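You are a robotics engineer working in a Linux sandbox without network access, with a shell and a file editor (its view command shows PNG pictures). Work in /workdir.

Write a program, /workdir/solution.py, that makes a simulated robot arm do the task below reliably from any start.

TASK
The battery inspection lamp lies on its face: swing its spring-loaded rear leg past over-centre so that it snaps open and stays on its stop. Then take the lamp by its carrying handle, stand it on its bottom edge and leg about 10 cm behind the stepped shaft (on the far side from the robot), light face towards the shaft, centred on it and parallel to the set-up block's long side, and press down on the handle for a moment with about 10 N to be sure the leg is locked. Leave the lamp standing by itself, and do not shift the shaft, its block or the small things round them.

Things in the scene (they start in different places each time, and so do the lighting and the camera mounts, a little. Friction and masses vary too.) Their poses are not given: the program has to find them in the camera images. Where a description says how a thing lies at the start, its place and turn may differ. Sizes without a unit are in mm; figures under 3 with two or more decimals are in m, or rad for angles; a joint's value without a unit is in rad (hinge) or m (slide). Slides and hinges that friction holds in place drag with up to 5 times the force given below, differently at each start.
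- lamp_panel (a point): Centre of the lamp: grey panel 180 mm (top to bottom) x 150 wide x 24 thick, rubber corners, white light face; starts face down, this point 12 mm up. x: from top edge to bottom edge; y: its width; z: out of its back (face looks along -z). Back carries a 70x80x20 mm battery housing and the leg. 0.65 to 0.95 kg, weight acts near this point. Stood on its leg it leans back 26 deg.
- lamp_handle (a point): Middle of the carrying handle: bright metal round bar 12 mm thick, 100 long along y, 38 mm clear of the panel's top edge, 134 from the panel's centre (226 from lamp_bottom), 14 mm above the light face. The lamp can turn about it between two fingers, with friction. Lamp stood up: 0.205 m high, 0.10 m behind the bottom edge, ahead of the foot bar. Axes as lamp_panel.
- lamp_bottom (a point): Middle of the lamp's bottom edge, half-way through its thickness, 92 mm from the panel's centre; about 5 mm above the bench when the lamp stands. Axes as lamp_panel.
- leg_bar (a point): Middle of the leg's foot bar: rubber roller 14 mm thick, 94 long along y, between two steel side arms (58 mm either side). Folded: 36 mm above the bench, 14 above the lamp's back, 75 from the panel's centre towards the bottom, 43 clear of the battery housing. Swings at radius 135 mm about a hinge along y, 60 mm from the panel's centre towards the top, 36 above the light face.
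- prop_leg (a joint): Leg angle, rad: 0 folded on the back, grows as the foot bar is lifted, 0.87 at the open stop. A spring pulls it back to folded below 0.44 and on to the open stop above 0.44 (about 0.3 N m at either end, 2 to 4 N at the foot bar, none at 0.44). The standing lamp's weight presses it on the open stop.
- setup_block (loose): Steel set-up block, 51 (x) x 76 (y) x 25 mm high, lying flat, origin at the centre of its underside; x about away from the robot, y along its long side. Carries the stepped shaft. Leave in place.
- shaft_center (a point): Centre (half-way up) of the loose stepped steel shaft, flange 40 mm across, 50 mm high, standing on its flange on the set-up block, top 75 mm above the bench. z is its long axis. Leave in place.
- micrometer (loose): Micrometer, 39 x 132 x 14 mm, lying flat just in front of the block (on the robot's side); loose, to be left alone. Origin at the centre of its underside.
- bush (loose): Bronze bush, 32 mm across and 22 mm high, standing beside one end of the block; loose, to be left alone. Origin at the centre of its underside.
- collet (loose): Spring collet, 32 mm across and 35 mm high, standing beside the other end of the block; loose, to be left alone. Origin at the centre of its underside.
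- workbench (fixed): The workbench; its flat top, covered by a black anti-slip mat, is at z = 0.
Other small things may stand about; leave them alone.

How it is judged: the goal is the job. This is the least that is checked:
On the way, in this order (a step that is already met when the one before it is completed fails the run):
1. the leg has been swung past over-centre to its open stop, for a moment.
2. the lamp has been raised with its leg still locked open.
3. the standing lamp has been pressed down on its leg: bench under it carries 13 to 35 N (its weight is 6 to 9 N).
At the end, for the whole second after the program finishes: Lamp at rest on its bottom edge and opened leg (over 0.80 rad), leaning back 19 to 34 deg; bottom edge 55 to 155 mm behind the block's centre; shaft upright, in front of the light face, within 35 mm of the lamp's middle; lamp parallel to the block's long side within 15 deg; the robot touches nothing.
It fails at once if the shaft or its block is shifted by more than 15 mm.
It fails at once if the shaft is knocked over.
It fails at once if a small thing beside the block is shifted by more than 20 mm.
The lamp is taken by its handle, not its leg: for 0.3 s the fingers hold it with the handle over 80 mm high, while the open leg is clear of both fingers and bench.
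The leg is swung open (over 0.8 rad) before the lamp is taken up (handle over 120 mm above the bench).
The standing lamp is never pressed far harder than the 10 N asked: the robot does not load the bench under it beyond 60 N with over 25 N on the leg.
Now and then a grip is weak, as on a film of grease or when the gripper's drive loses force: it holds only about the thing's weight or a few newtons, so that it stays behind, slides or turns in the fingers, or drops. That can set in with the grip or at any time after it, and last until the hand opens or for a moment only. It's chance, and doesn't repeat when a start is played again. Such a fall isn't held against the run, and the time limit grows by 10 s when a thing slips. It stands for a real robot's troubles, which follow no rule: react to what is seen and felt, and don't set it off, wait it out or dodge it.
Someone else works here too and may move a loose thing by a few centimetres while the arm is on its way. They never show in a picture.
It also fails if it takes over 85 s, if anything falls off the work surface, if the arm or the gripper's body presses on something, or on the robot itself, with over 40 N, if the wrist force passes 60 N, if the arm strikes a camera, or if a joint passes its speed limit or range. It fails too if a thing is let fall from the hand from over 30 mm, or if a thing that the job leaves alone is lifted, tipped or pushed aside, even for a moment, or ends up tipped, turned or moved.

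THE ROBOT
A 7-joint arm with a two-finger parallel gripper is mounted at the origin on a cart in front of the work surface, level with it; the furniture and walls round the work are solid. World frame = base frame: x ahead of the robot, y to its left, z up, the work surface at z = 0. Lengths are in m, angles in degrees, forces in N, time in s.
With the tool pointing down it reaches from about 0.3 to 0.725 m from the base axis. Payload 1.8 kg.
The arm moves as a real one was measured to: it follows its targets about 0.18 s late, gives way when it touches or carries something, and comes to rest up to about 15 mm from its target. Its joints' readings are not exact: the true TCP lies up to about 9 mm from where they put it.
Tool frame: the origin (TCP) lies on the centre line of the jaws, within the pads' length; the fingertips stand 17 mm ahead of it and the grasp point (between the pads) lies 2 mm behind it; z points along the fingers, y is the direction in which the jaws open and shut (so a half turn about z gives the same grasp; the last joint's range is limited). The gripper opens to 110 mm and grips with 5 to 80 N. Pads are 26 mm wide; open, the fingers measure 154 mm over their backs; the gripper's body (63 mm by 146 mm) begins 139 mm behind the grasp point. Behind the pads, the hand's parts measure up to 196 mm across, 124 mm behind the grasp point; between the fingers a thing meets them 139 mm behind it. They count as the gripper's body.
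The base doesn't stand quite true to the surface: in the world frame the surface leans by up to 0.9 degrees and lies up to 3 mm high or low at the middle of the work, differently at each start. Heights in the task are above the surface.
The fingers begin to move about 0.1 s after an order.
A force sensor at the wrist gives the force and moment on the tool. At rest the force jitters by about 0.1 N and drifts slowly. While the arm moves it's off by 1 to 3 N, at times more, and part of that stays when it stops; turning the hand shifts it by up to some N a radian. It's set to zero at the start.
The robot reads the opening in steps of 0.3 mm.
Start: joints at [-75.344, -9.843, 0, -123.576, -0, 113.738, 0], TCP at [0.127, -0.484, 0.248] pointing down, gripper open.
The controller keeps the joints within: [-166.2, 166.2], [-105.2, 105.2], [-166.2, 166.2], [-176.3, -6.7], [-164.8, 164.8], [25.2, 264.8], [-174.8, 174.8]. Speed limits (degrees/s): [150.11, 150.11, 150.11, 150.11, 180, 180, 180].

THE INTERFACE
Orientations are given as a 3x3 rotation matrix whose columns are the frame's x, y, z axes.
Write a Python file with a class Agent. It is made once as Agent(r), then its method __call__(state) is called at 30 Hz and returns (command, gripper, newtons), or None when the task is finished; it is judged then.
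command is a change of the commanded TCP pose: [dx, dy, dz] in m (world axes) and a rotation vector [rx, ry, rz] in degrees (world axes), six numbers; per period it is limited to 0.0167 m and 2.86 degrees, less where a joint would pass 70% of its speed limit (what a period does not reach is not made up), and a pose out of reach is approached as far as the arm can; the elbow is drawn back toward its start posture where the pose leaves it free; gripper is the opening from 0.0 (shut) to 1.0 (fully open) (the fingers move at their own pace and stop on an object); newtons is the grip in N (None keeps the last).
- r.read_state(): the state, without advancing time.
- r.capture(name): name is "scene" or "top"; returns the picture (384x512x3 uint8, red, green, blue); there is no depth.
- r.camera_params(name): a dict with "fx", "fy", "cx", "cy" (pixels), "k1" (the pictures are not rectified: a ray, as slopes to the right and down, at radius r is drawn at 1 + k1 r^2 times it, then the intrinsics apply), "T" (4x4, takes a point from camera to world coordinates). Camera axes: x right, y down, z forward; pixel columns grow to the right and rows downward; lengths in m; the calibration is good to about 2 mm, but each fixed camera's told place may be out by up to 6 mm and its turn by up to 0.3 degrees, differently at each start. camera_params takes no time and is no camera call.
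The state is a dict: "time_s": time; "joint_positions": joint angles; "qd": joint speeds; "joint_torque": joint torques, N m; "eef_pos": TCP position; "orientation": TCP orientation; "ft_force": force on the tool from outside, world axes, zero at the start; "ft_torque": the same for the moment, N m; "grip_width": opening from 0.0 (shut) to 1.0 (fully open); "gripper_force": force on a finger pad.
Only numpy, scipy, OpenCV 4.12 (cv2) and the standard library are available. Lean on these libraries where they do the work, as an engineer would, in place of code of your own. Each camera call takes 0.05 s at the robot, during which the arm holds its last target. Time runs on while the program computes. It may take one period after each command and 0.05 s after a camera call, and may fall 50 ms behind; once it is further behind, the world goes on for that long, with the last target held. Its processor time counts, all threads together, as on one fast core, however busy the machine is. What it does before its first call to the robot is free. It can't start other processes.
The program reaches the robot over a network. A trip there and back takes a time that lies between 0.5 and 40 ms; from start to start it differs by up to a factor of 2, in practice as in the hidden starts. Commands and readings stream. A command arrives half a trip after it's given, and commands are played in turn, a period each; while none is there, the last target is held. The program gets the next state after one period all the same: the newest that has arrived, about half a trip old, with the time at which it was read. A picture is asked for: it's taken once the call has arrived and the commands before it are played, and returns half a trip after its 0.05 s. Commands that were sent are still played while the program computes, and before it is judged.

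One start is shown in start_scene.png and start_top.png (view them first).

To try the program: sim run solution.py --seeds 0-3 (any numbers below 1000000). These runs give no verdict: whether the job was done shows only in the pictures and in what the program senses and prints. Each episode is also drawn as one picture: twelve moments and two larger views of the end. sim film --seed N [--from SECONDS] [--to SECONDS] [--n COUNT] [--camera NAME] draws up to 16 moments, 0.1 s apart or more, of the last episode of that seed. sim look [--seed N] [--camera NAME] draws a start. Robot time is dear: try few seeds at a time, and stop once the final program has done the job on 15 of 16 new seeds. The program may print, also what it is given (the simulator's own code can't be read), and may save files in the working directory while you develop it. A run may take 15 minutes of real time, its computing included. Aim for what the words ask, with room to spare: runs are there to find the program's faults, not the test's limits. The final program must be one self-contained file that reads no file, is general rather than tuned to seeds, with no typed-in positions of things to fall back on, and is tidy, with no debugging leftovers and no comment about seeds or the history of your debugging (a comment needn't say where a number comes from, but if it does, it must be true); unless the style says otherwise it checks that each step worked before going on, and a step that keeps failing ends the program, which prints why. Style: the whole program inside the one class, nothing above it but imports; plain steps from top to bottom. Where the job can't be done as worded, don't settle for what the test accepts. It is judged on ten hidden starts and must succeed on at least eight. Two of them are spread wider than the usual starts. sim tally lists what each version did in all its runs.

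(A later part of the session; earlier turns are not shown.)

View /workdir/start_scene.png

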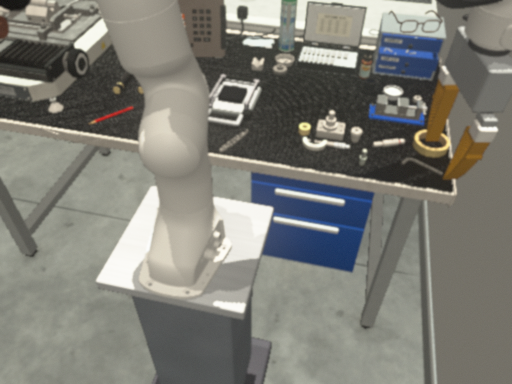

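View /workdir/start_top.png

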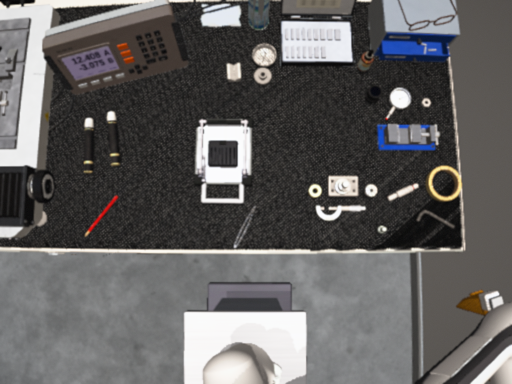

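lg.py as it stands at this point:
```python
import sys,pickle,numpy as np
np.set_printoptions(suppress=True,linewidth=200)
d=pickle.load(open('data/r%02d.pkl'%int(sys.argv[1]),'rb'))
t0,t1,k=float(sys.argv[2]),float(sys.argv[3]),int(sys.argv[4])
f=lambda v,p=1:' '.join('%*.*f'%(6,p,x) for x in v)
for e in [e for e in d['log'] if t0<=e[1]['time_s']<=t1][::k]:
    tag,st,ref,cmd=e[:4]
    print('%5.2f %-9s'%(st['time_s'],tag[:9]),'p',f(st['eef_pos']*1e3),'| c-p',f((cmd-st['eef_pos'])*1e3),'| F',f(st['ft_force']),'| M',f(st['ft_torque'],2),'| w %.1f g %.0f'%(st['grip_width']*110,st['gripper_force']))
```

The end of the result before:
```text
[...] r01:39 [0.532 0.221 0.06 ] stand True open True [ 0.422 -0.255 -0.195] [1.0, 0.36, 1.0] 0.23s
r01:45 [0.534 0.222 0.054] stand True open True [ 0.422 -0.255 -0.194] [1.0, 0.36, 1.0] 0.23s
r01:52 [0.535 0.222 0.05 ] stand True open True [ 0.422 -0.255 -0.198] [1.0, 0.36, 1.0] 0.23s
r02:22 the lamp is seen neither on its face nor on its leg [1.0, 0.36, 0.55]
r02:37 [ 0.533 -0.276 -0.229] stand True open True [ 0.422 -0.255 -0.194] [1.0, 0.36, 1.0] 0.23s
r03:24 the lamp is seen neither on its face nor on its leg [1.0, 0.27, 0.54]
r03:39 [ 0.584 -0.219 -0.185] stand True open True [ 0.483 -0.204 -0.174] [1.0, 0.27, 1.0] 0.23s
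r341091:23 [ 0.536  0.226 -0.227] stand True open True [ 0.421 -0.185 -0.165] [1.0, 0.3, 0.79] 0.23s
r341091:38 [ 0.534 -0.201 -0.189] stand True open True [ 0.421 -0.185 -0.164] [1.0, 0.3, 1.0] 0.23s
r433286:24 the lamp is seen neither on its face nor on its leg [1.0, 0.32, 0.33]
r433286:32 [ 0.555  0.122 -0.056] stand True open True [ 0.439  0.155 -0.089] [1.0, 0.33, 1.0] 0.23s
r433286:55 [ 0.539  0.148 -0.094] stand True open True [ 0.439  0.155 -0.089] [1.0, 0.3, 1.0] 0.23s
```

```bash
cd /workdir; cat solution.py devtail.py > dev.py; sim run dev.py --seeds 11-16 > o1.txt; grep -E "seed|peaks|Try|The lamp|Done|Stop|saved|find|set_down|lean_on|press/(tick|grip)|take_lying_handle/grip" o1.txt
```

```text
seed 11: ran (40.1 s, 1.06 s of it while the program computed)
  peaks (forces smoothed over 0.04 s; joint_speed as a share of its limit): {'wrist_N': 10.48, 'joint_speed': 0.39}
       find 183 [ 0.533  0.118 -0.2  ] 1.0
       find 183 [ 0.527  0.12  -0.201] 0.99
     16.7 take_lying_handle/grip                 [397. 147.  13.] b [-0.  1.  2.] F [-1.7 -0.5  3.4] w 42.0
     22.5 stand_up/lean_on_leg                   [641.  92. 216.] b [19. -4. -8.] F [-0.4 -2.8  2. ] w 8.3
     30.2 place_behind_shaft/set_down            [ 605. -241.  222.] b [13. -2. 17.] F [ 0.  -0.1 -8.1] w 7.0
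     31.1 place_behind_shaft/lean_on_leg         [ 613. -244.  208.] b [ 14.  -3. -17.] F [ 0.8 -0.9 -2.5] w 7.0
     32.9 press/grip                             [ 619. -245.  200.] b [0. 1. 2.] F [ 0.   0.1 -0.1] w 44.1
     35.3 press/tick                             [ 619. -244.  200.] b [-11.   5. -21.] F [-0.3  0.1  9.8] w 8.3
       find 92 [ 0.514 -0.221 -0.186] 1.0
    The lamp stands 99 mm behind the shaft, 5 mm off centre and -0.1 deg off parallel.
    Done: the lamp is in its place and its leg has held.
    saved 727386
seed 12: ran (40.95 s, 2.21 s of it while the program computed)
  peaks (forces smoothed over 0.04 s; joint_speed as a share of its limit): {'wrist_N': 10.6, 'joint_speed': 0.37}
       find 183 [ 0.575 -0.162 -0.194] 1.0
       find 183 [ 0.575 -0.162 -0.198] 1.0
     17.4 take_lying_handle/grip                 [ 445. -136.   19.] b [-0. -3.  1.] F [-1.1  0.3  2.6] w 42.0
     23.2 stand_up/lean_on_leg                   [ 621. -172.  220.] b [ 19.  -0. -10.] F [-0.5 -1.5  3.2] w 8.3
     30.7 place_behind_shaft/set_down            [690. 127. 229.] b [11. -1. 20.] F [ 0.1  0.3 -9.3] w 7.0
     31.8 place_behind_shaft/lean_on_leg         [699. 127. 212.] b [ 12.  -1. -21.] F [ 1.2 -0.7 -2.4] w 7.0
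     33.6 press/grip                             [705. 125. 207.] b [-0.  1.  2.] F [-0.1 -0.  -0.3] w 44.1
     36.0 press/tick                             [704. 125. 207.] b [-11.  -1. -22.] F [-0.2  0.  10. ] w 8.3
       find 92 [ 0.602  0.14  -0.137] 1.0
    The lamp stands 103 mm behind the shaft, -1 mm off centre and -0.2 deg off parallel.
    Done: the lamp is in its place and its leg has held.
    saved 727674
seed 13: ran (58.58 s, 2.76 s of it while the program computed)
  peaks (forces smoothed over 0.04 s; joint_speed as a share of its limit): {'wrist_N': 11.12, 'joint_speed': 0.39}; upsets: ['lamp was moved 32 mm at 2.6 s']
       find 183 [ 0.599 -0.045 -0.254] 1.0
       find 183 [ 0.589 -0.073 -0.274] 1.0
     18.4 take_lying_handle/grip                 [462. -36.  18.] b [ 0. -2.  1.] F [-0.5  0.4  1.6] w 42.0
     24.2 stand_up/lean_on_leg                   [639. -81. 214.] b [ 14.   5. -16.] F [-0.7 -3.2  2.2] w 5.9
    Try 1 failed at 28.9 s: the lamp slipped out of the fingers.
       find 92 [ 0.55  -0.058 -0.254] 1.0
     41.0 place_behind_shaft/set_down            [644. 183. 225.] b [12. -0. 21.] F [ 0.  -0.1 -8.8] w 2.6
     41.7 place_behind_shaft/lean_on_leg         [648. 186. 221.] b [12. -0. -4.] F [ 0.2  0.7 -2.5] w 2.6
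     47.3 place_behind_shaft/set_down            [609. 187. 220.] b [ 2.  1. 19.] F [ 0.1  0.2 -9.1] w 2.8
     47.9 place_behind_shaft/lean_on_leg         [614. 188. 216.] b [ 2.  1. -6.] F [ 1.  -0.4 -2.4] w 2.8
     51.0 press/grip                             [657. 184. 197.] b [-0. -0.  4.] F [ 0.   0.  -0.1] w 44.1
     53.4 press/tick                             [657. 184. 198.] b [-12.  -5. -21.] F [-0.2 -0.2  9.7] w 5.9
       find 92 [ 0.553  0.194 -0.088] 1.0
    The lamp stands 100 mm behind the shaft, -1 mm off centre and 0.8 deg off parallel.
    Done: the lamp is in its place and its leg has held.
    saved 727362
seed 14: ran (41.06 s, 1.85 s of it while the program computed)
  peaks (forces smoothed over 0.04 s; joint_speed as a share of its limit): {'wrist_N': 11.49, 'joint_speed': 0.32}
       find 183 [ 0.617 -0.033  0.113] 1.0
       find 183 [ 0.618 -0.033  0.101] 1.0
     17.8 take_lying_handle/grip                 [486. -47.  18.] b [0. 2. 1.] F [-1.4  0.2  2.6] w 42.0
     23.6 stand_up/lean_on_leg                   [645. -37. 220.] b [ 18.  -4. -10.] F [0.7 1.3 2.8] w 8.3
     31.3 place_behind_shaft/set_down            [634. 223. 226.] b [10.  1. 14.] F [-0.1  0.1 -6.2] w 7.0
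     32.1 place_behind_shaft/lean_on_leg         [638. 225. 208.] b [ 10.   1. -18.] F [ 0.1  0.6 -2.4] w 7.0
     34.0 press/grip                             [645. 228. 203.] b [-0. -1.  3.] F [0.1 0.2 0.5] w 44.1
     36.6 press/tick                             [646. 228. 203.] b [-11.  -2. -22.] F [-0.   0.2 10. ] w 8.3
       find 92 [0.541 0.213 0.17 ] 0.98
    The lamp stands 98 mm behind the shaft, 3 mm off centre and 1.0 deg off parallel.
    Done: the lamp is in its place and its leg has held.
    saved 729691
seed 15: ran (41.28 s, 1.72 s of it while the program computed)
  peaks (forces smoothed over 0.04 s; joint_speed as a share of its limit): {'wrist_N': 10.96, 'joint_speed': 0.39}
       find 183 [ 0.505  0.201 -0.089] 1.0
       find 183 [ 0.503  0.201 -0.089] 0.98
     16.9 take_lying_handle/grip                 [371. 214.  18.] b [ 1. -2.  2.] F [-1.  -0.5  2.2] w 42.0
     22.7 stand_up/lean_on_leg                   [620. 186. 220.] b [18. -1. -8.] F [-0.2 -2.3  2.2] w 8.3
     31.0 place_behind_shaft/set_down            [ 602. -192.  227.] b [11. -1. 18.] F [ 0.  -0.  -8.1] w 7.0
     32.0 place_behind_shaft/lean_on_leg         [ 615. -197.  207.] b [ 11.  -1. -23.] F [ 0.7  0.1 -2.3] w 7.0
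     33.9 press/grip                             [ 623. -198.  204.] b [-0.  1.  3.] F [ 0.  -0.  -0.1] w 44.1
     36.3 press/tick                             [ 622. -197.  204.] b [-11.   4. -20.] F [-0.3 -0.2 10.1] w 8.3
       find 92 [ 0.523 -0.174 -0.208] 1.0
    The lamp stands 104 mm behind the shaft, 5 mm off centre and -1.2 deg off parallel.
    Done: the lamp is in its place and its leg has held.
    saved 860197
seed 16: ran (47.91 s, 1.29 s of it while the program computed)
  peaks (forces smoothed over 0.04 s; joint_speed as a share of its limit): {'wrist_N': 10.54, 'joint_speed': 0.29}; upsets: ['lamp was moved 20 mm at 1.9 s']
       find 183 [ 0.59  -0.181  0.185] 1.0
    Try 1 failed at 6.1 s: the fingers missed the foot bar.
       find 183 [ 0.609 -0.185  0.185] 1.0
       find 183 [ 0.609 -0.185  0.189] 0.99
     24.7 take_lying_handle/grip                 [ 478. -210.   22.] b [-0. -2. -0.] F [-1.   0.5  2.8] w 42.0
     30.5 stand_up/lean_on_leg                   [ 632. -186.  221.] b [ 21.  -3. -11.] F [-0.5  0.3  2.4] w 8.3
     37.5 place_behind_shaft/set_down            [692. 130. 232.] b [11. -1. 17.] F [ 0.3  0.1 -8. ] w 7.0
     38.5 place_behind_shaft/lean_on_leg         [699. 130. 213.] b [ 11.  -1. -22.] F [ 0.1 -0.2 -2.4] w 7.0
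     40.7 press/grip                             [700. 127. 209.] b [-0.  1.  3.] F [-0.1  0.1  0.1] w 44.1
     43.1 press/tick                             [701. 128. 210.] b [-11.  -1. -22.] F [-0.  -0.1  9.7] w 8.3
       find 92 [ 0.596  0.141 -0.053] 1.0
    The lamp stands 94 mm behind the shaft, 2 mm off centre and 0.3 deg off parallel.
    Done: the lamp is in its place and its leg has held.
    saved 862080
seed 11 drawn, picture: /workdir/pics/film_17_11.png
seed 12 drawn, picture: /workdir/pics/film_17_12.png
seed 13 drawn, picture: /workdir/pics/film_17_13.png
seed 14 drawn, picture: /workdir/pics/film_17_14.png
seed 15 drawn, picture: /workdir/pics/film_17_15.png
seed 16 drawn, picture: /workdir/pics/film_17_16.png
```

```bash
cd /workdir; python3 lg.py 727362 25.5 30 3; sim film --seed 13 --from 27.5 --to 32 --n 16 --camera scene; python3 lg.py 729691 26 32 12
```

View /workdir/pics/film_17_13.png

```text
25.50 stand_up/ p  647.4  -84.9  210.3 | c-p    1.6   -2.7   -4.5 | F   -2.6    2.0    5.0 | M   0.35   1.26   0.14 | w 5.9 g 40
25.60 stand_up/ p  647.4  -84.9  210.3 | c-p    0.3   -2.3   -4.1 | F   -2.6    2.0    5.0 | M   0.34   1.23   0.15 | w 5.9 g 40
25.70 stand_up/ p  647.4  -84.9  210.3 | c-p   -1.0   -1.9   -3.6 | F   -2.4    1.9    5.0 | M   0.34   1.21   0.15 | w 5.9 g 40
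25.80 stand_up/ p  647.4  -84.9  210.3 | c-p   -2.2   -1.5   -3.3 | F   -2.3    1.7    4.2 | M   0.32   1.14   0.14 | w 5.9 g 40
25.90 stand_up/ p  647.4  -84.9  210.3 | c-p   -3.3   -1.1   -3.2 | F   -2.1    1.8    4.0 | M   0.30   1.08   0.16 | w 5.9 g 40
26.00 stand_up/ p  647.3  -84.9  210.4 | c-p   -4.2   -0.8   -3.3 | F   -2.0    1.8    3.7 | M   0.29   1.04   0.16 | w 5.9 g 40
26.10 stand_up/ p  647.3  -84.9  210.4 | c-p   -4.2   -0.8   -3.4 | F   -1.7    1.9    3.4 | M   0.29   1.02   0.16 | w 5.9 g 40
26.20 stand_up/ p  647.1  -84.9  210.1 | c-p   -4.0   -0.8   -3.1 | F    0.0    1.1   -0.2 | M   0.04   0.45   0.01 | w 15.2 g 0
26.30 stand_up/ p  646.3  -84.8  209.1 | c-p   -3.2   -0.9   -2.1 | F    0.3    0.9    0.0 | M   0.05   0.41  -0.00 | w 39.4 g 0
26.40 stand_up/ p  645.7  -84.7  208.3 | c-p   -2.6   -1.0   -1.3 | F    0.0    1.4   -0.3 | M   0.06   0.41   0.00 | w 43.6 g 0
26.50 stand_up/ p  645.5  -84.7  208.1 | c-p    0.0    0.0    0.0 | F    0.4    1.4   -0.2 | M   0.06   0.40   0.01 | w 43.8 g 0
26.60 stand_up/ p  645.5  -84.7  208.1 | c-p    0.0    0.0    0.1 | F    0.3    1.4   -0.5 | M   0.07   0.41   0.01 | w 44.1 g 0
26.70 stand_up/ p  645.5  -84.7  208.1 | c-p    0.0    0.0    0.2 | F    0.3    1.2   -0.3 | M   0.08   0.40   0.00 | w 44.1 g 0
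26.80 stand_up/ p  645.5  -84.7  208.1 | c-p    0.0    0.0    0.3 | F    0.4    1.3   -0.0 | M   0.08   0.40   0.01 | w 44.1 g 0
26.90 place_beh p  645.5  -84.7  208.1 | c-p    0.0    0.0    0.4 | F    0.3    1.4   -0.1 | M   0.06   0.40   0.01 | w 44.1 g 0
27.29 place_beh p  645.5  -84.7  208.1 | c-p    0.0    0.0    0.4 | F    0.2    1.4   -0.5 | M   0.06   0.40   0.00 | w 44.1 g 0
27.39 place_beh p  645.5  -84.7  208.1 | c-p    0.0    0.0    0.5 | F    0.3    1.1   -0.3 | M   0.05   0.39   0.00 | w 44.1 g 0
27.49 place_beh p  645.5  -84.7  208.1 | c-p    0.0   -0.0    0.5 | F    0.3    1.3   -0.2 | M   0.06   0.41   0.01 | w 44.1 g 0
27.59 place_beh p  645.5  -84.7  208.1 | c-p    0.0    0.0    0.5 | F    0.2    1.4   -0.2 | M   0.06   0.40   0.00 | w 44.1 g 0
27.69 place_beh p  645.5  -84.7  208.1 | c-p    0.0    0.0    0.5 | F    0.3    1.3   -0.1 | M   0.07   0.40   0.01 | w 24.2 g 0
27.79 place_beh p  646.3  -84.8  208.6 | c-p   -0.8    0.1   -0.0 | F    1.9    0.1   -1.0 | M  -0.33  -0.04   0.05 | w 7.0 g 30
27.89 place_beh p  646.3  -84.8  208.6 | c-p   -0.8    0.1    0.0 | F    2.0    0.3   -1.3 | M  -0.29  -0.01   0.05 | w 7.0 g 30
27.99 place_beh p  646.3  -84.8  208.6 | c-p   -0.8    0.1    0.0 | F    1.8    0.2   -0.7 | M  -0.28   0.04   0.05 | w 7.5 g 24
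28.09 place_beh p  646.3  -84.8  208.6 | c-p   -0.8    0.1    0.0 | F    1.8    0.1   -0.8 | M  -0.28   0.04   0.05 | w 7.5 g 24
28.19 place_beh p  646.3  -84.8  208.6 | c-p   -0.8    0.1    0.0 | F    1.6    0.1   -0.8 | M  -0.28   0.04   0.06 | w 7.5 g 24
28.29 place_beh p  646.3  -84.8  208.6 | c-p   -0.8    0.1   17.0 | F    1.5    0.2   -0.6 | M  -0.28   0.04   0.06 | w 7.5 g 24
28.39 place_beh p  646.3  -84.8  209.5 | c-p   -0.8    0.1   21.2 | F    1.0    0.6   -3.7 | M  -0.07   0.31   0.09 | w 7.5 g 24
28.49 place_beh p  645.8  -84.8  211.8 | c-p   -0.3    0.1   24.8 | F    1.2    1.3   -4.1 | M   0.05   0.38   0.12 | w 7.5 g 24
28.59 place_beh p  644.9  -84.9  215.5 | c-p    0.6    0.1   25.4 | F    0.9    1.1   -4.0 | M   0.09   0.47   0.12 | w 7.5 g 24
28.69 place_beh p  643.8  -84.9  220.0 | c-p    1.7    0.1   21.9 | F    0.5    0.8   -4.2 | M   0.07   0.53   0.11 | w 7.5 g 24
28.79 place_beh p  646.2  -85.2  229.8 | c-p   -0.7    0.5   11.9 | F    0.7    0.7   -0.2 | M   0.01   0.31  -0.01 | w 1.8 g 0
28.89 step_asid p  646.5  -85.3  238.6 | c-p    0.2    0.0   -2.1 | F    0.1    1.1    1.0 | M   0.07   0.39   0.01 | w 0.5 g 0
28.99 step_asid p  645.9  -85.3  240.6 | c-p    0.8   -0.0   -4.1 | F    0.8    1.2   -0.1 | M   0.06   0.32   0.00 | w 2.1 g 0
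29.09 step_asid p  645.7  -85.3  239.3 | c-p    1.0   -0.0   -2.8 | F    0.4    0.9   -0.4 | M   0.07   0.43  -0.00 | w 32.5 g 0
29.19 step_asid p  645.5  -85.3  238.1 | c-p    1.2   -0.1   -1.6 | F    0.3    1.2   -0.3 | M   0.06   0.43   0.01 | w 53.1 g 0
29.29 step_asid p  645.4  -85.2  237.5 | c-p    1.3   -0.1   -1.0 | F    0.4    0.8   -0.7 | M   0.06   0.42   0.01 | w 55.7 g 0
29.39 step_asid p  645.4  -85.2  237.4 | c-p   -0.5    0.4    7.7 | F    0.4    1.0   -0.6 | M   0.05   0.42  -0.00 | w 55.9 g 0
29.49 step_asid p  645.4  -85.2  237.4 | c-p   -4.7    1.6   28.4 | F    0.3    1.0   -0.3 | M   0.06   0.42   0.01 | w 55.9 g 0
29.59 step_asid p  644.8  -85.2  239.5 | c-p   -8.4    2.8   47.1 | F    0.1    1.2   -1.8 | M   0.06   0.42   0.01 | w 55.9 g 0
29.69 step_asid p  642.8  -85.0  250.1 | c-p   -8.1    3.1   45.1 | F    0.6    0.6   -1.7 | M   0.07   0.40   0.01 | w 55.9 g 0
29.79 step_asid p  640.0  -84.4  268.8 | c-p   -8.0    0.1   26.4 | F   -0.9    1.6    1.3 | M   0.05   0.39   0.01 | w 55.9 g 0
29.89 step_asid p  636.9  -83.9  286.3 | c-p  -13.0   -7.5    9.0 | F    0.7    2.3    2.0 | M   0.10   0.37   0.01 | w 55.9 g 0
29.99 step_asid p  633.2  -83.9  295.2 | c-p  -22.3  -19.0    0.3 | F   -0.4    2.4    1.7 | M   0.14   0.43   0.02 | w 55.9 g 0
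picture: /workdir/pics/part_1_13.png
26.10 place_beh p  659.5  -35.3  207.9 | c-p   -0.4    0.0   -0.2 | F   -0.3    0.0   -0.3 | M  -0.07   0.41  -0.00 | w 44.1 g 0
26.50 place_beh p  659.5  -35.3  207.9 | c-p   -0.5    0.0   -0.2 | F   -0.0    0.2   -0.4 | M  -0.07   0.41  -0.00 | w 44.1 g 0
26.90 place_beh p  659.4  -35.4  207.7 | c-p   -0.4    0.1   -0.1 | F   -0.3    0.4    0.3 | M   0.08   0.53  -0.05 | w 8.5 g 30
27.30 place_beh p  659.1  -35.4  208.3 | c-p   -0.1    0.0   23.3 | F    0.4    0.2   -5.0 | M   0.00   0.70  -0.05 | w 7.0 g 80
27.70 place_beh p  655.8  -35.2  218.2 | c-p    3.2   -0.1   24.9 | F    0.5    0.0   -6.2 | M  -0.07   0.51   0.00 | w 7.0 g 80
28.10 place_beh p  655.3  -35.1  224.5 | c-p    3.8   -0.2   20.7 | F    0.3   -0.0   -6.4 | M  -0.05   0.55   0.00 | w 7.0 g 80
28.50 place_beh p  655.2  -32.8  224.8 | c-p    3.1   37.7   21.0 | F    0.2   -1.8   -6.9 | M  -0.44   0.56  -0.05 | w 7.0 g 80
28.90 place_beh p  655.5   30.9  226.0 | c-p    2.1   14.4   20.0 | F   -0.2    1.8   -6.1 | M   0.13   0.54   0.04 | w 7.0 g 80
29.30 place_beh p  654.1   53.0  226.1 | c-p    0.1   20.4   19.7 | F    0.5   -1.6   -6.8 | M  -0.43   0.51  -0.03 | w 7.0 g 80
29.70 place_beh p  649.0   96.5  226.1 | c-p   -2.4   38.0   19.4 | F    0.3    0.7   -6.5 | M  -0.29   0.49  -0.01 | w 7.0 g 80
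30.10 place_beh p  635.9  163.6  227.1 | c-p    3.2   32.1   17.9 | F   -0.9    0.8   -7.1 | M  -0.15   0.51  -0.00 | w 7.0 g 80
30.50 place_beh p  625.6  212.4  229.5 | c-p   10.2   11.3   13.1 | F   -0.2   -0.1   -6.3 | M  -0.05   0.55   0.02 | w 7.0 g 80
30.90 place_beh p  626.9  224.5  225.8 | c-p   15.9   -0.3   15.6 | F   -0.2    0.3   -6.3 | M  -0.16   0.53   0.00 | w 7.0 g 80
31.30 place_beh p  634.5  222.7  225.7 | c-p   11.4    1.9   13.2 | F    0.1    0.3   -6.8 | M  -0.19   0.48  -0.01 | w 7.0 g 80
31.70 place_beh p  634.6  222.7  218.6 | c-p   11.3    1.8    4.3 | F    0.6    0.3   -6.0 | M  -0.16   0.47   0.00 | w 7.0 g 80
```

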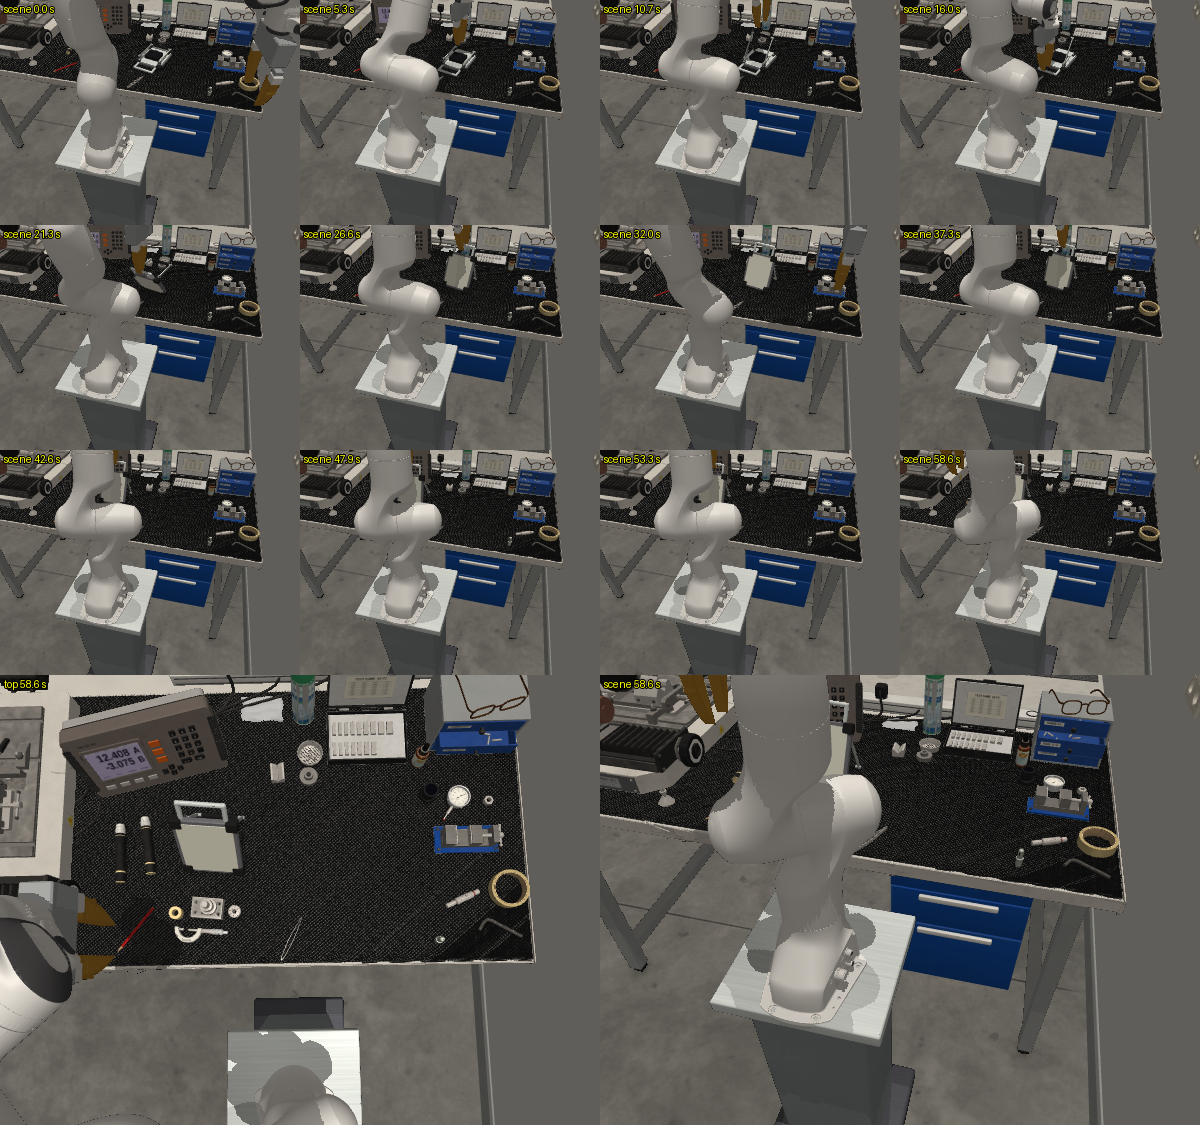

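```bash
cd /workdir; cat > inj.py <<'E'

_B = Agent
class Agent(_B):
    left = 9
    def __call__(s, st):
        out = super().__call__(st)
        if out is not None and s.left > 0 and (s.left < 9 or COND):
            s.left -= 1; print('inject', round(st['time_s'],2)) if s.left == 8 else 0
            out = (out[0], 0.2, out[2])
        return out
E
(cat dev.py; sed "s/COND/(s.tag=='stand_up\/tick' and s.position[2]>0.17)/" inj.py) > i1.py
(cat dev.py; sed "s/COND/(s.tag=='stand_up\/tick' and s.position[2]>0.226)/" inj.py) > i2.py
(cat dev.py; sed "s/COND/(s.tag.endswith('carry') and abs(s.position[1]-s.shaft[1])<0.15)/" inj.py) > i3.py
(sim run i1.py --seeds 14; sim run i2.py --seeds 15; sim run i3.py --seeds 11) > o2.txt;  grep -E "seed|peaks|Try|The lamp|Done|Stop|saved|find|set_down|inject|take_lying_handle/grip" o2.txt
```

```text
seed 14: ran (50.24 s, 0.61 s of it while the program computed)
  peaks (forces smoothed over 0.04 s; joint_speed as a share of its limit): {'wrist_N': 13.24, 'joint_speed': 0.32}
       find 183 [ 0.617 -0.033  0.113] 1.0
       find 183 [ 0.618 -0.033  0.101] 1.0
     16.8 take_lying_handle/grip                 [486. -47.  18.] b [0. 2. 1.] F [-1.6  0.3  3.2] w 42.0
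    inject 19.2
    Try 1 failed at 19.8 s: the lamp slipped out of the fingers.
       find 183 [ 0.5   -0.047  0.046] 1.0
     28.2 take_lying_handle/grip                 [368. -54.  16.] b [-1. -1.  1.] F [-2.   0.4  4.4] w 42.0
     40.5 place_behind_shaft/set_down            [634. 222. 224.] b [10.  1. 14.] F [ 0.   0.1 -6.4] w 7.0
       find 92 [0.539 0.213 0.17 ] 0.97
    The lamp stands 96 mm behind the shaft, 4 mm off centre and 1.2 deg off parallel.
    Done: the lamp is in its place and its leg has held.
    saved 45559
seed 14 drawn, picture: /workdir/pics/film_18_14.png
seed 15: ran (56.43 s, 0.64 s of it while the program computed)
  peaks (forces smoothed over 0.04 s; joint_speed as a share of its limit): {'wrist_N': 10.14, 'joint_speed': 0.39}
       find 183 [ 0.505  0.201 -0.089] 1.0
       find 183 [ 0.503  0.201 -0.089] 0.98
     15.6 take_lying_handle/grip                 [371. 214.  18.] b [ 1. -2.  2.] F [-1.1 -0.9  2.8] w 42.0
    Try 1 failed at 17.4 s: the lamp slipped out of the fingers.
       find 183 [ 0.496  0.202 -0.116] 0.98
     23.7 take_lying_handle/grip                 [364. 218.  17.] b [-1.  1.  2.] F [-2.5 -1.8  4.8] w 42.0
    inject 27.97
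     37.6 place_behind_shaft/set_down            [ 602. -191.  226.] b [11. -1. 18.] F [-0.  -0.1 -8.6] w 2.6
    Try 2 failed at 42.6 s: the lamp slipped out of the fingers.
       find 92 [ 0.541 -0.176 -0.213] 1.0
       find 92 [ 0.541 -0.176 -0.214] 1.0
    The lamp stands 123 mm behind the shaft, 6 mm off centre and -1.6 deg off parallel.
    Done: the lamp is in its place and its leg has held.
    saved 107894
seed 15 drawn, picture: /workdir/pics/film_19_15.png
seed 11: ran (48.53 s, 0.67 s of it while the program computed)
  peaks (forces smoothed over 0.04 s; joint_speed as a share of its limit): {'wrist_N': 10.48, 'joint_speed': 0.39}
       find 183 [ 0.533  0.118 -0.2  ] 1.0
       find 183 [ 0.527  0.12  -0.201] 0.99
     16.1 take_lying_handle/grip                 [397. 147.  13.] b [-1.  1.  2.] F [-1.7 -0.6  3.4] w 42.0
    inject 27.53
    Try 1 failed at 27.8 s: the lamp has sunk on to the bench.
       find 92 [ 0.531 -0.087 -0.196] 1.0
     38.5 place_behind_shaft/set_down            [ 604. -244.  221.] b [12. -1. 18.] F [-0.2 -0.1 -7.9] w 7.0
       find 92 [ 0.51  -0.225 -0.202] 1.0
    The lamp stands 95 mm behind the shaft, -0 mm off centre and -1.0 deg off parallel.
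    Done: the lamp is in its place and its leg has held.
    saved 212721
seed 11 drawn, picture: /workdir/pics/film_20_11.png
```

```bash
cd /workdir; sed -n '/seed 15: ran/,/seed 15 drawn/p' o2.txt | cut -c1-130; python3 lg.py 107894 27.6 30.5 4; python3 lg.py 107894 39.5 43 3
```

View /workdir/pics/film_19_15.png

```text
seed 15: ran (56.43 s, 0.64 s of it while the program computed)
  peaks (forces smoothed over 0.04 s; joint_speed as a share of its limit): {'wrist_N': 10.14, 'joint_speed': 0.39}
  printed:
       find 183 [ 0.505  0.201 -0.089] 1.0
      0.0 open_leg/travel                        [ 127. -484.  249.] b [0. 0. 0.] F [0. 0. 0.] w 110.1
      4.5 open_leg/touch_down                    [582. 192.  74.] b [3. 2. 4.] F [-0.3  0.1 -0.3] w 44.1
      6.5 open_leg/grip                          [581. 195.  40.] b [-1.  4.  1.] F [ 0.1 -0.2  0.8] w 44.1
      7.0 open_leg/tick                          [583. 195.  40.] b [-1.  4.  1.] F [1.  0.3 1.8] w 11.6
      8.9 open_leg/release                       [553. 196. 128.] b [-1.  4.  1.] F [-0.3 -0.9 -0.6] w 11.6
       find 183 [ 0.503  0.201 -0.089] 0.98
     11.0 take_lying_handle/travel               [365. 333. 306.] b [0. 0. 0.] F [-1.   1.   0.3] w 75.0
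     13.6 take_lying_handle/touch_down           [369. 214.  52.] b [3. 1. 5.] F [-0.1 -0.1 -0. ] w 42.0
     15.6 take_lying_handle/grip                 [371. 214.  18.] b [ 1. -2.  2.] F [-1.1 -0.9  2.8] w 42.0
     16.1 stand_up/tick                          [372. 214.  18.] b [ 1. -2.  2.] F [0.8 0.3 0.1] w 6.4
    Try 1 failed at 17.4 s: the lamp slipped out of the fingers.
       find 183 [ 0.496  0.202 -0.116] 0.98
     19.1 take_lying_handle/travel               [358. 325. 302.] b [0. 0. 0.] F [-0.7  1.6  1.3] w 55.9
     21.7 take_lying_handle/touch_down           [363. 218.  52.] b [2. 3. 5.] F [-0.1 -0.1 -0.1] w 42.0
     23.7 take_lying_handle/grip                 [364. 218.  17.] b [-1.  1.  2.] F [-2.5 -1.8  4.8] w 42.0
     24.3 stand_up/tick                          [365. 219.  17.] b [-1.  1.  2.] F [ 1.3 -0.2 -0.9] w 5.9
    inject 27.97
     29.6 stand_up/lean_on_leg                   [618. 184. 218.] b [ 14.  -3. -10.] F [ 0.5 -1.4  3.1] w 5.9
     30.8 stand_up/move                          [626. 181. 210.] b [0. 0. 0.] F [-0.3 -0.2  0.2] w 43.8
     31.2 place_behind_shaft/settle              [625. 184. 209.] b [ 0. -0. -0.] F [-0.2  0.3  0.6] w 44.1
     31.6 place_behind_shaft/grip                [624. 183. 208.] b [ 1. -1. -1.] F [ 0.2  0.  -0.1] w 44.1
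     32.1 place_behind_shaft/carry               [626. 182. 208.] b [ 1. -1. -1.] F [ 0.7  0.1 -0.2] w 6.7
     37.6 place_behind_shaft/set_down            [ 602. -191.  226.] b [11. -1. 18.] F [-0.  -0.1 -8.6] w 2.6
     38.5 place_behind_shaft/lean_on_leg         [ 614. -194.  213.] b [ 12.  -1. -16.] F [ 0.6  0.4 -2.2] w 2.6
     40.5 place_behind_shaft/move                [ 639. -199.  194.] b [0. 0. 0.] F [-0.4 -0.2 -0.9] w 43.8
     40.9 place_behind_shaft/settle              [ 639. -200.  195.] b [0. 0. 0.] F [-0.  -0.1 -0. ] w 44.1
     41.3 place_behind_shaft/grip                [ 639. -199.  203.] b [-0.  1.  4.] F [-0.   0.1  0. ] w 44.1
     41.8 place_behind_shaft/carry               [ 639. -199.  205.] b [-0.  1.  4.] F [ 1.1 -0.5 -0.8] w 7.5
    Try 2 failed at 42.6 s: the lamp slipped out of the fingers.
       find 92 [ 0.541 -0.176 -0.213] 1.0
     45.4 reach_standing_handle/travel           [ 245. -432.  299.] b [0. 0. 0.] F [-0.9 -0.1 -0.1] w 55.9
     48.0 reach_standing_handle/move             [ 629. -192.  250.] b [ 2. -3. -3.] F [0.2 0.1 0.1] w 55.9
     48.9 press/settle                           [ 639. -197.  211.] b [ 3. -4. -3.] F [-0.5  0.1  0. ] w 55.9
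     49.2 press/grip                             [ 641. -198.  205.] b [ 2. -4. -2.] F [-0.   0.1  0.2] w 55.9
     49.8 press/bear_on                          [ 641. -198.  205.] b [ 2. -4. -4.] F [ 0.4  0.1 -0.3] w 5.9
     51.4 press/tick                             [ 641. -198.  205.] b [-11.   1. -21.] F [-0.2  0.3  9.7] w 5.9
     52.0 press/release                          [ 641. -198.  205.] b [-9.  2. -3.] F [ 1.2 -0.4  2.4] w 5.9
       find 92 [ 0.541 -0.176 -0.214] 1.0
    The lamp stands 123 mm behind the shaft, 6 mm off centre and -1.6 deg off parallel.
    Done: the lamp is in its place and its leg has held.
    saved 107894
seed 15 drawn, picture: /workdir/pics/film_19_15.png
27.60 stand_up/ p  414.0  210.7  209.4 | c-p   43.2   -5.0   16.2 | F   -2.1   -1.2   -3.2 | M  -0.12   1.15   0.03 | w 5.9 g 40
27.73 stand_up/ p  427.3  208.8  215.7 | c-p   47.0   -4.8   14.1 | F   -3.2   -0.4    0.2 | M  -0.25   1.39   0.04 | w 5.9 g 40
27.87 stand_up/ p  442.8  206.4  221.9 | c-p   49.4   -4.3   11.4 | F   -2.3   -2.4    0.2 | M  -0.32   1.35   0.04 | w 5.9 g 40
28.00 stand_up/ p  459.8  203.7  227.3 | c-p   50.6   -3.5    7.8 | F   -2.6   -0.8    1.4 | M  -0.37   1.30   0.04 | w 5.9 g 40
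28.13 stand_up/ p  477.6  200.9  231.3 | c-p   51.1   -2.8    4.1 | F   -1.4   -0.8   -0.3 | M  -0.11   0.22   0.01 | w 12.6 g 0
28.27 stand_up/ p  500.3  199.6  235.0 | c-p   45.5   -3.4   -0.9 | F    1.1    0.5    1.1 | M  -0.06   0.06  -0.00 | w 21.4 g 0
28.40 stand_up/ p  520.8  197.3  235.0 | c-p   40.5   -3.0   -3.2 | F    2.1   -1.7    0.7 | M  -0.31  -0.19  -0.03 | w 21.4 g 1
28.53 stand_up/ p  538.3  194.9  234.4 | c-p   37.2   -2.4   -4.5 | F    0.6   -0.9    2.3 | M  -0.23   0.31   0.01 | w 5.9 g 40
28.67 stand_up/ p  552.7  192.8  233.7 | c-p   35.7   -2.0   -6.3 | F   -0.5   -0.6    3.5 | M  -0.32   0.37  -0.01 | w 5.9 g 40
28.80 stand_up/ p  566.1  191.0  232.3 | c-p   34.0   -1.6   -7.4 | F   -0.2   -1.8    2.5 | M  -0.36   0.41  -0.01 | w 5.9 g 40
28.93 stand_up/ p  578.7  189.2  230.1 | c-p   31.6   -1.1   -8.2 | F    0.2   -1.8    2.9 | M  -0.37   0.43  -0.02 | w 5.9 g 40
29.07 stand_up/ p  590.2  187.6  227.5 | c-p   28.3   -0.5   -8.6 | F    0.0   -2.0    3.9 | M  -0.39   0.41  -0.02 | w 5.9 g 40
29.20 stand_up/ p  600.4  186.2  224.5 | c-p   24.2    0.1   -7.6 | F    0.4   -2.3    4.0 | M  -0.40   0.38  -0.03 | w 5.9 g 40
29.33 stand_up/ p  608.8  185.1  221.8 | c-p   19.5    0.7   -6.4 | F    0.4   -1.5    3.1 | M  -0.40   0.40  -0.03 | w 5.9 g 40
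29.47 stand_up/ p  614.9  184.3  219.5 | c-p   14.8    1.3   -5.2 | F    1.5   -2.3    3.8 | M  -0.42   0.36  -0.03 | w 5.9 g 40
29.60 stand_up/ p  618.7  183.8  217.9 | c-p   11.6    1.1   -3.9 | F    1.1   -1.9    3.4 | M  -0.42   0.33  -0.04 | w 5.9 g 40
29.73 stand_up/ p  620.4  183.5  217.3 | c-p   12.1   -0.4   -3.8 | F    1.4   -2.0    3.3 | M  -0.32   0.39  -0.02 | w 5.9 g 40
29.87 stand_up/ p  621.2  183.1  217.0 | c-p   13.2   -1.0   -4.3 | F    0.9   -0.9    2.9 | M  -0.06   0.45   0.02 | w 5.9 g 40
30.00 stand_up/ p  622.7  182.7  216.3 | c-p   13.4   -0.8   -4.6 | F    1.1   -0.3    3.1 | M   0.07   0.43   0.04 | w 5.9 g 40
30.13 stand_up/ p  624.7  182.4  215.5 | c-p   13.4   -0.5   -4.5 | F    0.2   -0.2    4.0 | M   0.19   0.66   0.06 | w 5.9 g 40
30.27 stand_up/ p  625.2  182.5  215.4 | c-p   12.0   -0.6   -4.2 | F   -2.3   -0.4    4.8 | M   0.02   1.47   0.02 | w 5.9 g 40
30.40 stand_up/ p  625.2  182.5  215.4 | c-p   11.4   -0.7   -3.9 | F   -2.3   -0.4    5.1 | M  -0.00   1.45  -0.00 | w 5.9 g 40
39.51 place_beh p  632.7 -197.6  206.1 | c-p    9.7   -1.3   -9.2 | F    2.9   -0.9    3.5 | M  -0.02  -0.38   0.02 | w 5.9 g 40
39.61 place_beh p  635.1 -198.1  205.1 | c-p    9.9   -1.3   -9.2 | F    3.2   -0.2    2.3 | M  -0.01  -0.38   0.01 | w 5.9 g 40
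39.71 place_beh p  637.6 -198.6  204.1 | c-p    9.9   -1.6   -9.2 | F    2.2   -0.8    3.1 | M   0.02  -0.36  -0.00 | w 5.9 g 40
39.81 place_beh p  640.1 -199.2  203.0 | c-p    9.4   -1.4   -8.7 | F    0.4    0.2    6.6 | M   0.30   0.20   0.05 | w 5.9 g 40
39.91 place_beh p  640.6 -199.2  203.0 | c-p    8.1   -1.1   -7.9 | F   -2.3    0.6    5.1 | M   0.32   0.84   0.03 | w 5.9 g 40
40.01 place_beh p  640.6 -199.2  203.0 | c-p    7.3   -0.7   -7.6 | F   -1.6    0.3    5.4 | M   0.29   0.85   0.02 | w 5.9 g 40
40.11 place_beh p  640.6 -199.2  203.0 | c-p    7.3   -0.7   -7.6 | F   -1.7    0.3    5.4 | M   0.30   0.84   0.06 | w 5.9 g 40
40.21 place_beh p  640.6 -199.2  203.0 | c-p    7.3   -0.8   -7.6 | F    0.4   -0.4    1.5 | M   0.06   0.42   0.02 | w 12.9 g 0
40.31 place_beh p  640.1 -199.1  200.4 | c-p    7.8   -0.8   -4.9 | F    0.2   -0.5    1.0 | M   0.08   0.44   0.02 | w 38.7 g 0
40.41 place_beh p  639.3 -199.0  196.6 | c-p    8.6   -0.9   -1.2 | F    0.7   -0.7    0.6 | M   0.07   0.43   0.02 | w 43.3 g 0
40.51 place_beh p  638.9 -198.8  194.2 | c-p    0.0    0.0    0.2 | F    0.6   -0.5    0.2 | M   0.07   0.42   0.02 | w 43.8 g 0
40.61 place_beh p  638.9 -198.8  193.6 | c-p    0.0   -0.1    3.6 | F    0.7   -0.5    0.5 | M   0.07   0.35   0.02 | w 44.1 g 0
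40.71 place_beh p  638.7 -199.2  193.5 | c-p    0.2    0.4    8.0 | F    0.5   -0.3    0.5 | M   0.08   0.45   0.02 | w 44.1 g 0
40.81 place_beh p  638.5 -200.0  193.7 | c-p    0.4    1.2   11.4 | F    0.4   -0.8    0.6 | M   0.06   0.43   0.01 | w 44.1 g 0
40.91 place_beh p  638.6 -200.5  194.9 | c-p    0.3    1.8   11.3 | F    0.9   -0.2    0.8 | M   0.06   0.43   0.02 | w 44.1 g 0
41.01 place_beh p  639.1 -200.6  197.4 | c-p   -0.2    2.2   10.1 | F    1.0   -0.2    0.4 | M   0.07   0.44   0.01 | w 44.1 g 0
41.11 place_beh p  639.3 -200.3  200.0 | c-p   -0.5    2.2    8.8 | F    0.4   -0.7    0.6 | M   0.07   0.44   0.02 | w 44.1 g 0
41.21 place_beh p  639.1 -199.8  201.8 | c-p   -0.3    1.9    7.7 | F    0.5   -0.6    0.5 | M   0.07   0.44   0.01 | w 44.1 g 0
41.31 place_beh p  638.9 -199.3  203.1 | c-p   -0.1    1.5    6.8 | F    0.5   -0.5    0.8 | M   0.07   0.44   0.02 | w 44.1 g 0
41.41 place_beh p  638.7 -198.9  203.9 | c-p    0.0    1.1    6.0 | F    0.8   -0.3    0.6 | M   0.07   0.44   0.01 | w 44.1 g 0
41.51 place_beh p  638.7 -198.6  204.3 | c-p    0.1    0.8    5.6 | F    0.5   -0.4    0.8 | M   0.07   0.44   0.02 | w 27.1 g 0
41.61 place_beh p  639.1 -198.7  204.9 | c-p   -0.3    0.9    5.0 | F    1.7   -0.5   -0.6 | M  -0.06   0.15   0.01 | w 7.0 g 30
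41.71 place_beh p  639.0 -198.7  204.9 | c-p   -0.3    0.9    5.0 | F    1.9   -0.5   -0.7 | M  -0.04   0.13   0.01 | w 7.0 g 30
41.81 place_beh p  639.0 -198.7  204.9 | c-p   -0.3    0.9    5.0 | F    1.6   -1.1   -0.3 | M  -0.06   0.15   0.01 | w 7.5 g 24
41.91 place_beh p  639.0 -198.7  204.9 | c-p   -0.3    0.9    5.0 | F    1.9   -0.9   -0.3 | M  -0.07   0.14   0.02 | w 7.5 g 23
42.01 place_beh p  639.0 -198.7  204.9 | c-p   -0.3    0.9    5.0 | F    2.0   -0.6   -0.6 | M  -0.06   0.14   0.01 | w 7.5 g 23
42.11 place_beh p  639.0 -198.7  204.9 | c-p   -0.3    0.8   22.2 | F    1.7   -0.9   -0.3 | M  -0.09   0.12   0.02 | w 7.5 g 23
42.21 place_beh p  638.7 -198.5  206.3 | c-p    0.1    0.7   26.2 | F    1.1   -0.8   -2.8 | M  -0.01   0.47   0.00 | w 7.5 g 23
42.31 place_beh p  637.4 -198.1  210.1 | c-p    1.4    0.3   28.2 | F    0.8   -0.8   -4.4 | M   0.04   0.60   0.01 | w 7.5 g 23
42.41 place_beh p  636.3 -197.7  215.1 | c-p    2.5   -0.1   26.7 | F    0.5   -0.8   -4.2 | M   0.06   0.66   0.01 | w 7.5 g 23
42.51 place_beh p  637.2 -197.8  222.2 | c-p    1.6   -0.0   19.6 | F   -5.0    0.2    9.9 | M   0.33   1.63   0.04 | w 4.1 g 13
42.61 step_asid p  639.1 -198.2  234.4 | c-p    0.0    0.0    0.0 | F    1.0   -0.2    1.3 | M   0.04   0.37   0.01 | w 0.5 g 0
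42.71 step_asid p  638.8 -198.0  240.0 | c-p    0.3   -0.3   -5.6 | F   -0.1    0.1    1.7 | M   0.06   0.45   0.02 | w 0.5 g 0
42.81 step_asid p  638.7 -197.9  239.5 | c-p    0.4   -0.3   -5.2 | F   -0.1   -0.1    0.0 | M   0.06   0.48   0.02 | w 17.3 g 0
42.91 step_asid p  638.4 -197.9  237.7 | c-p    0.7   -0.3   -3.3 | F    0.5   -0.3    0.5 | M   0.05   0.47   0.02 | w 49.0 g 0
```

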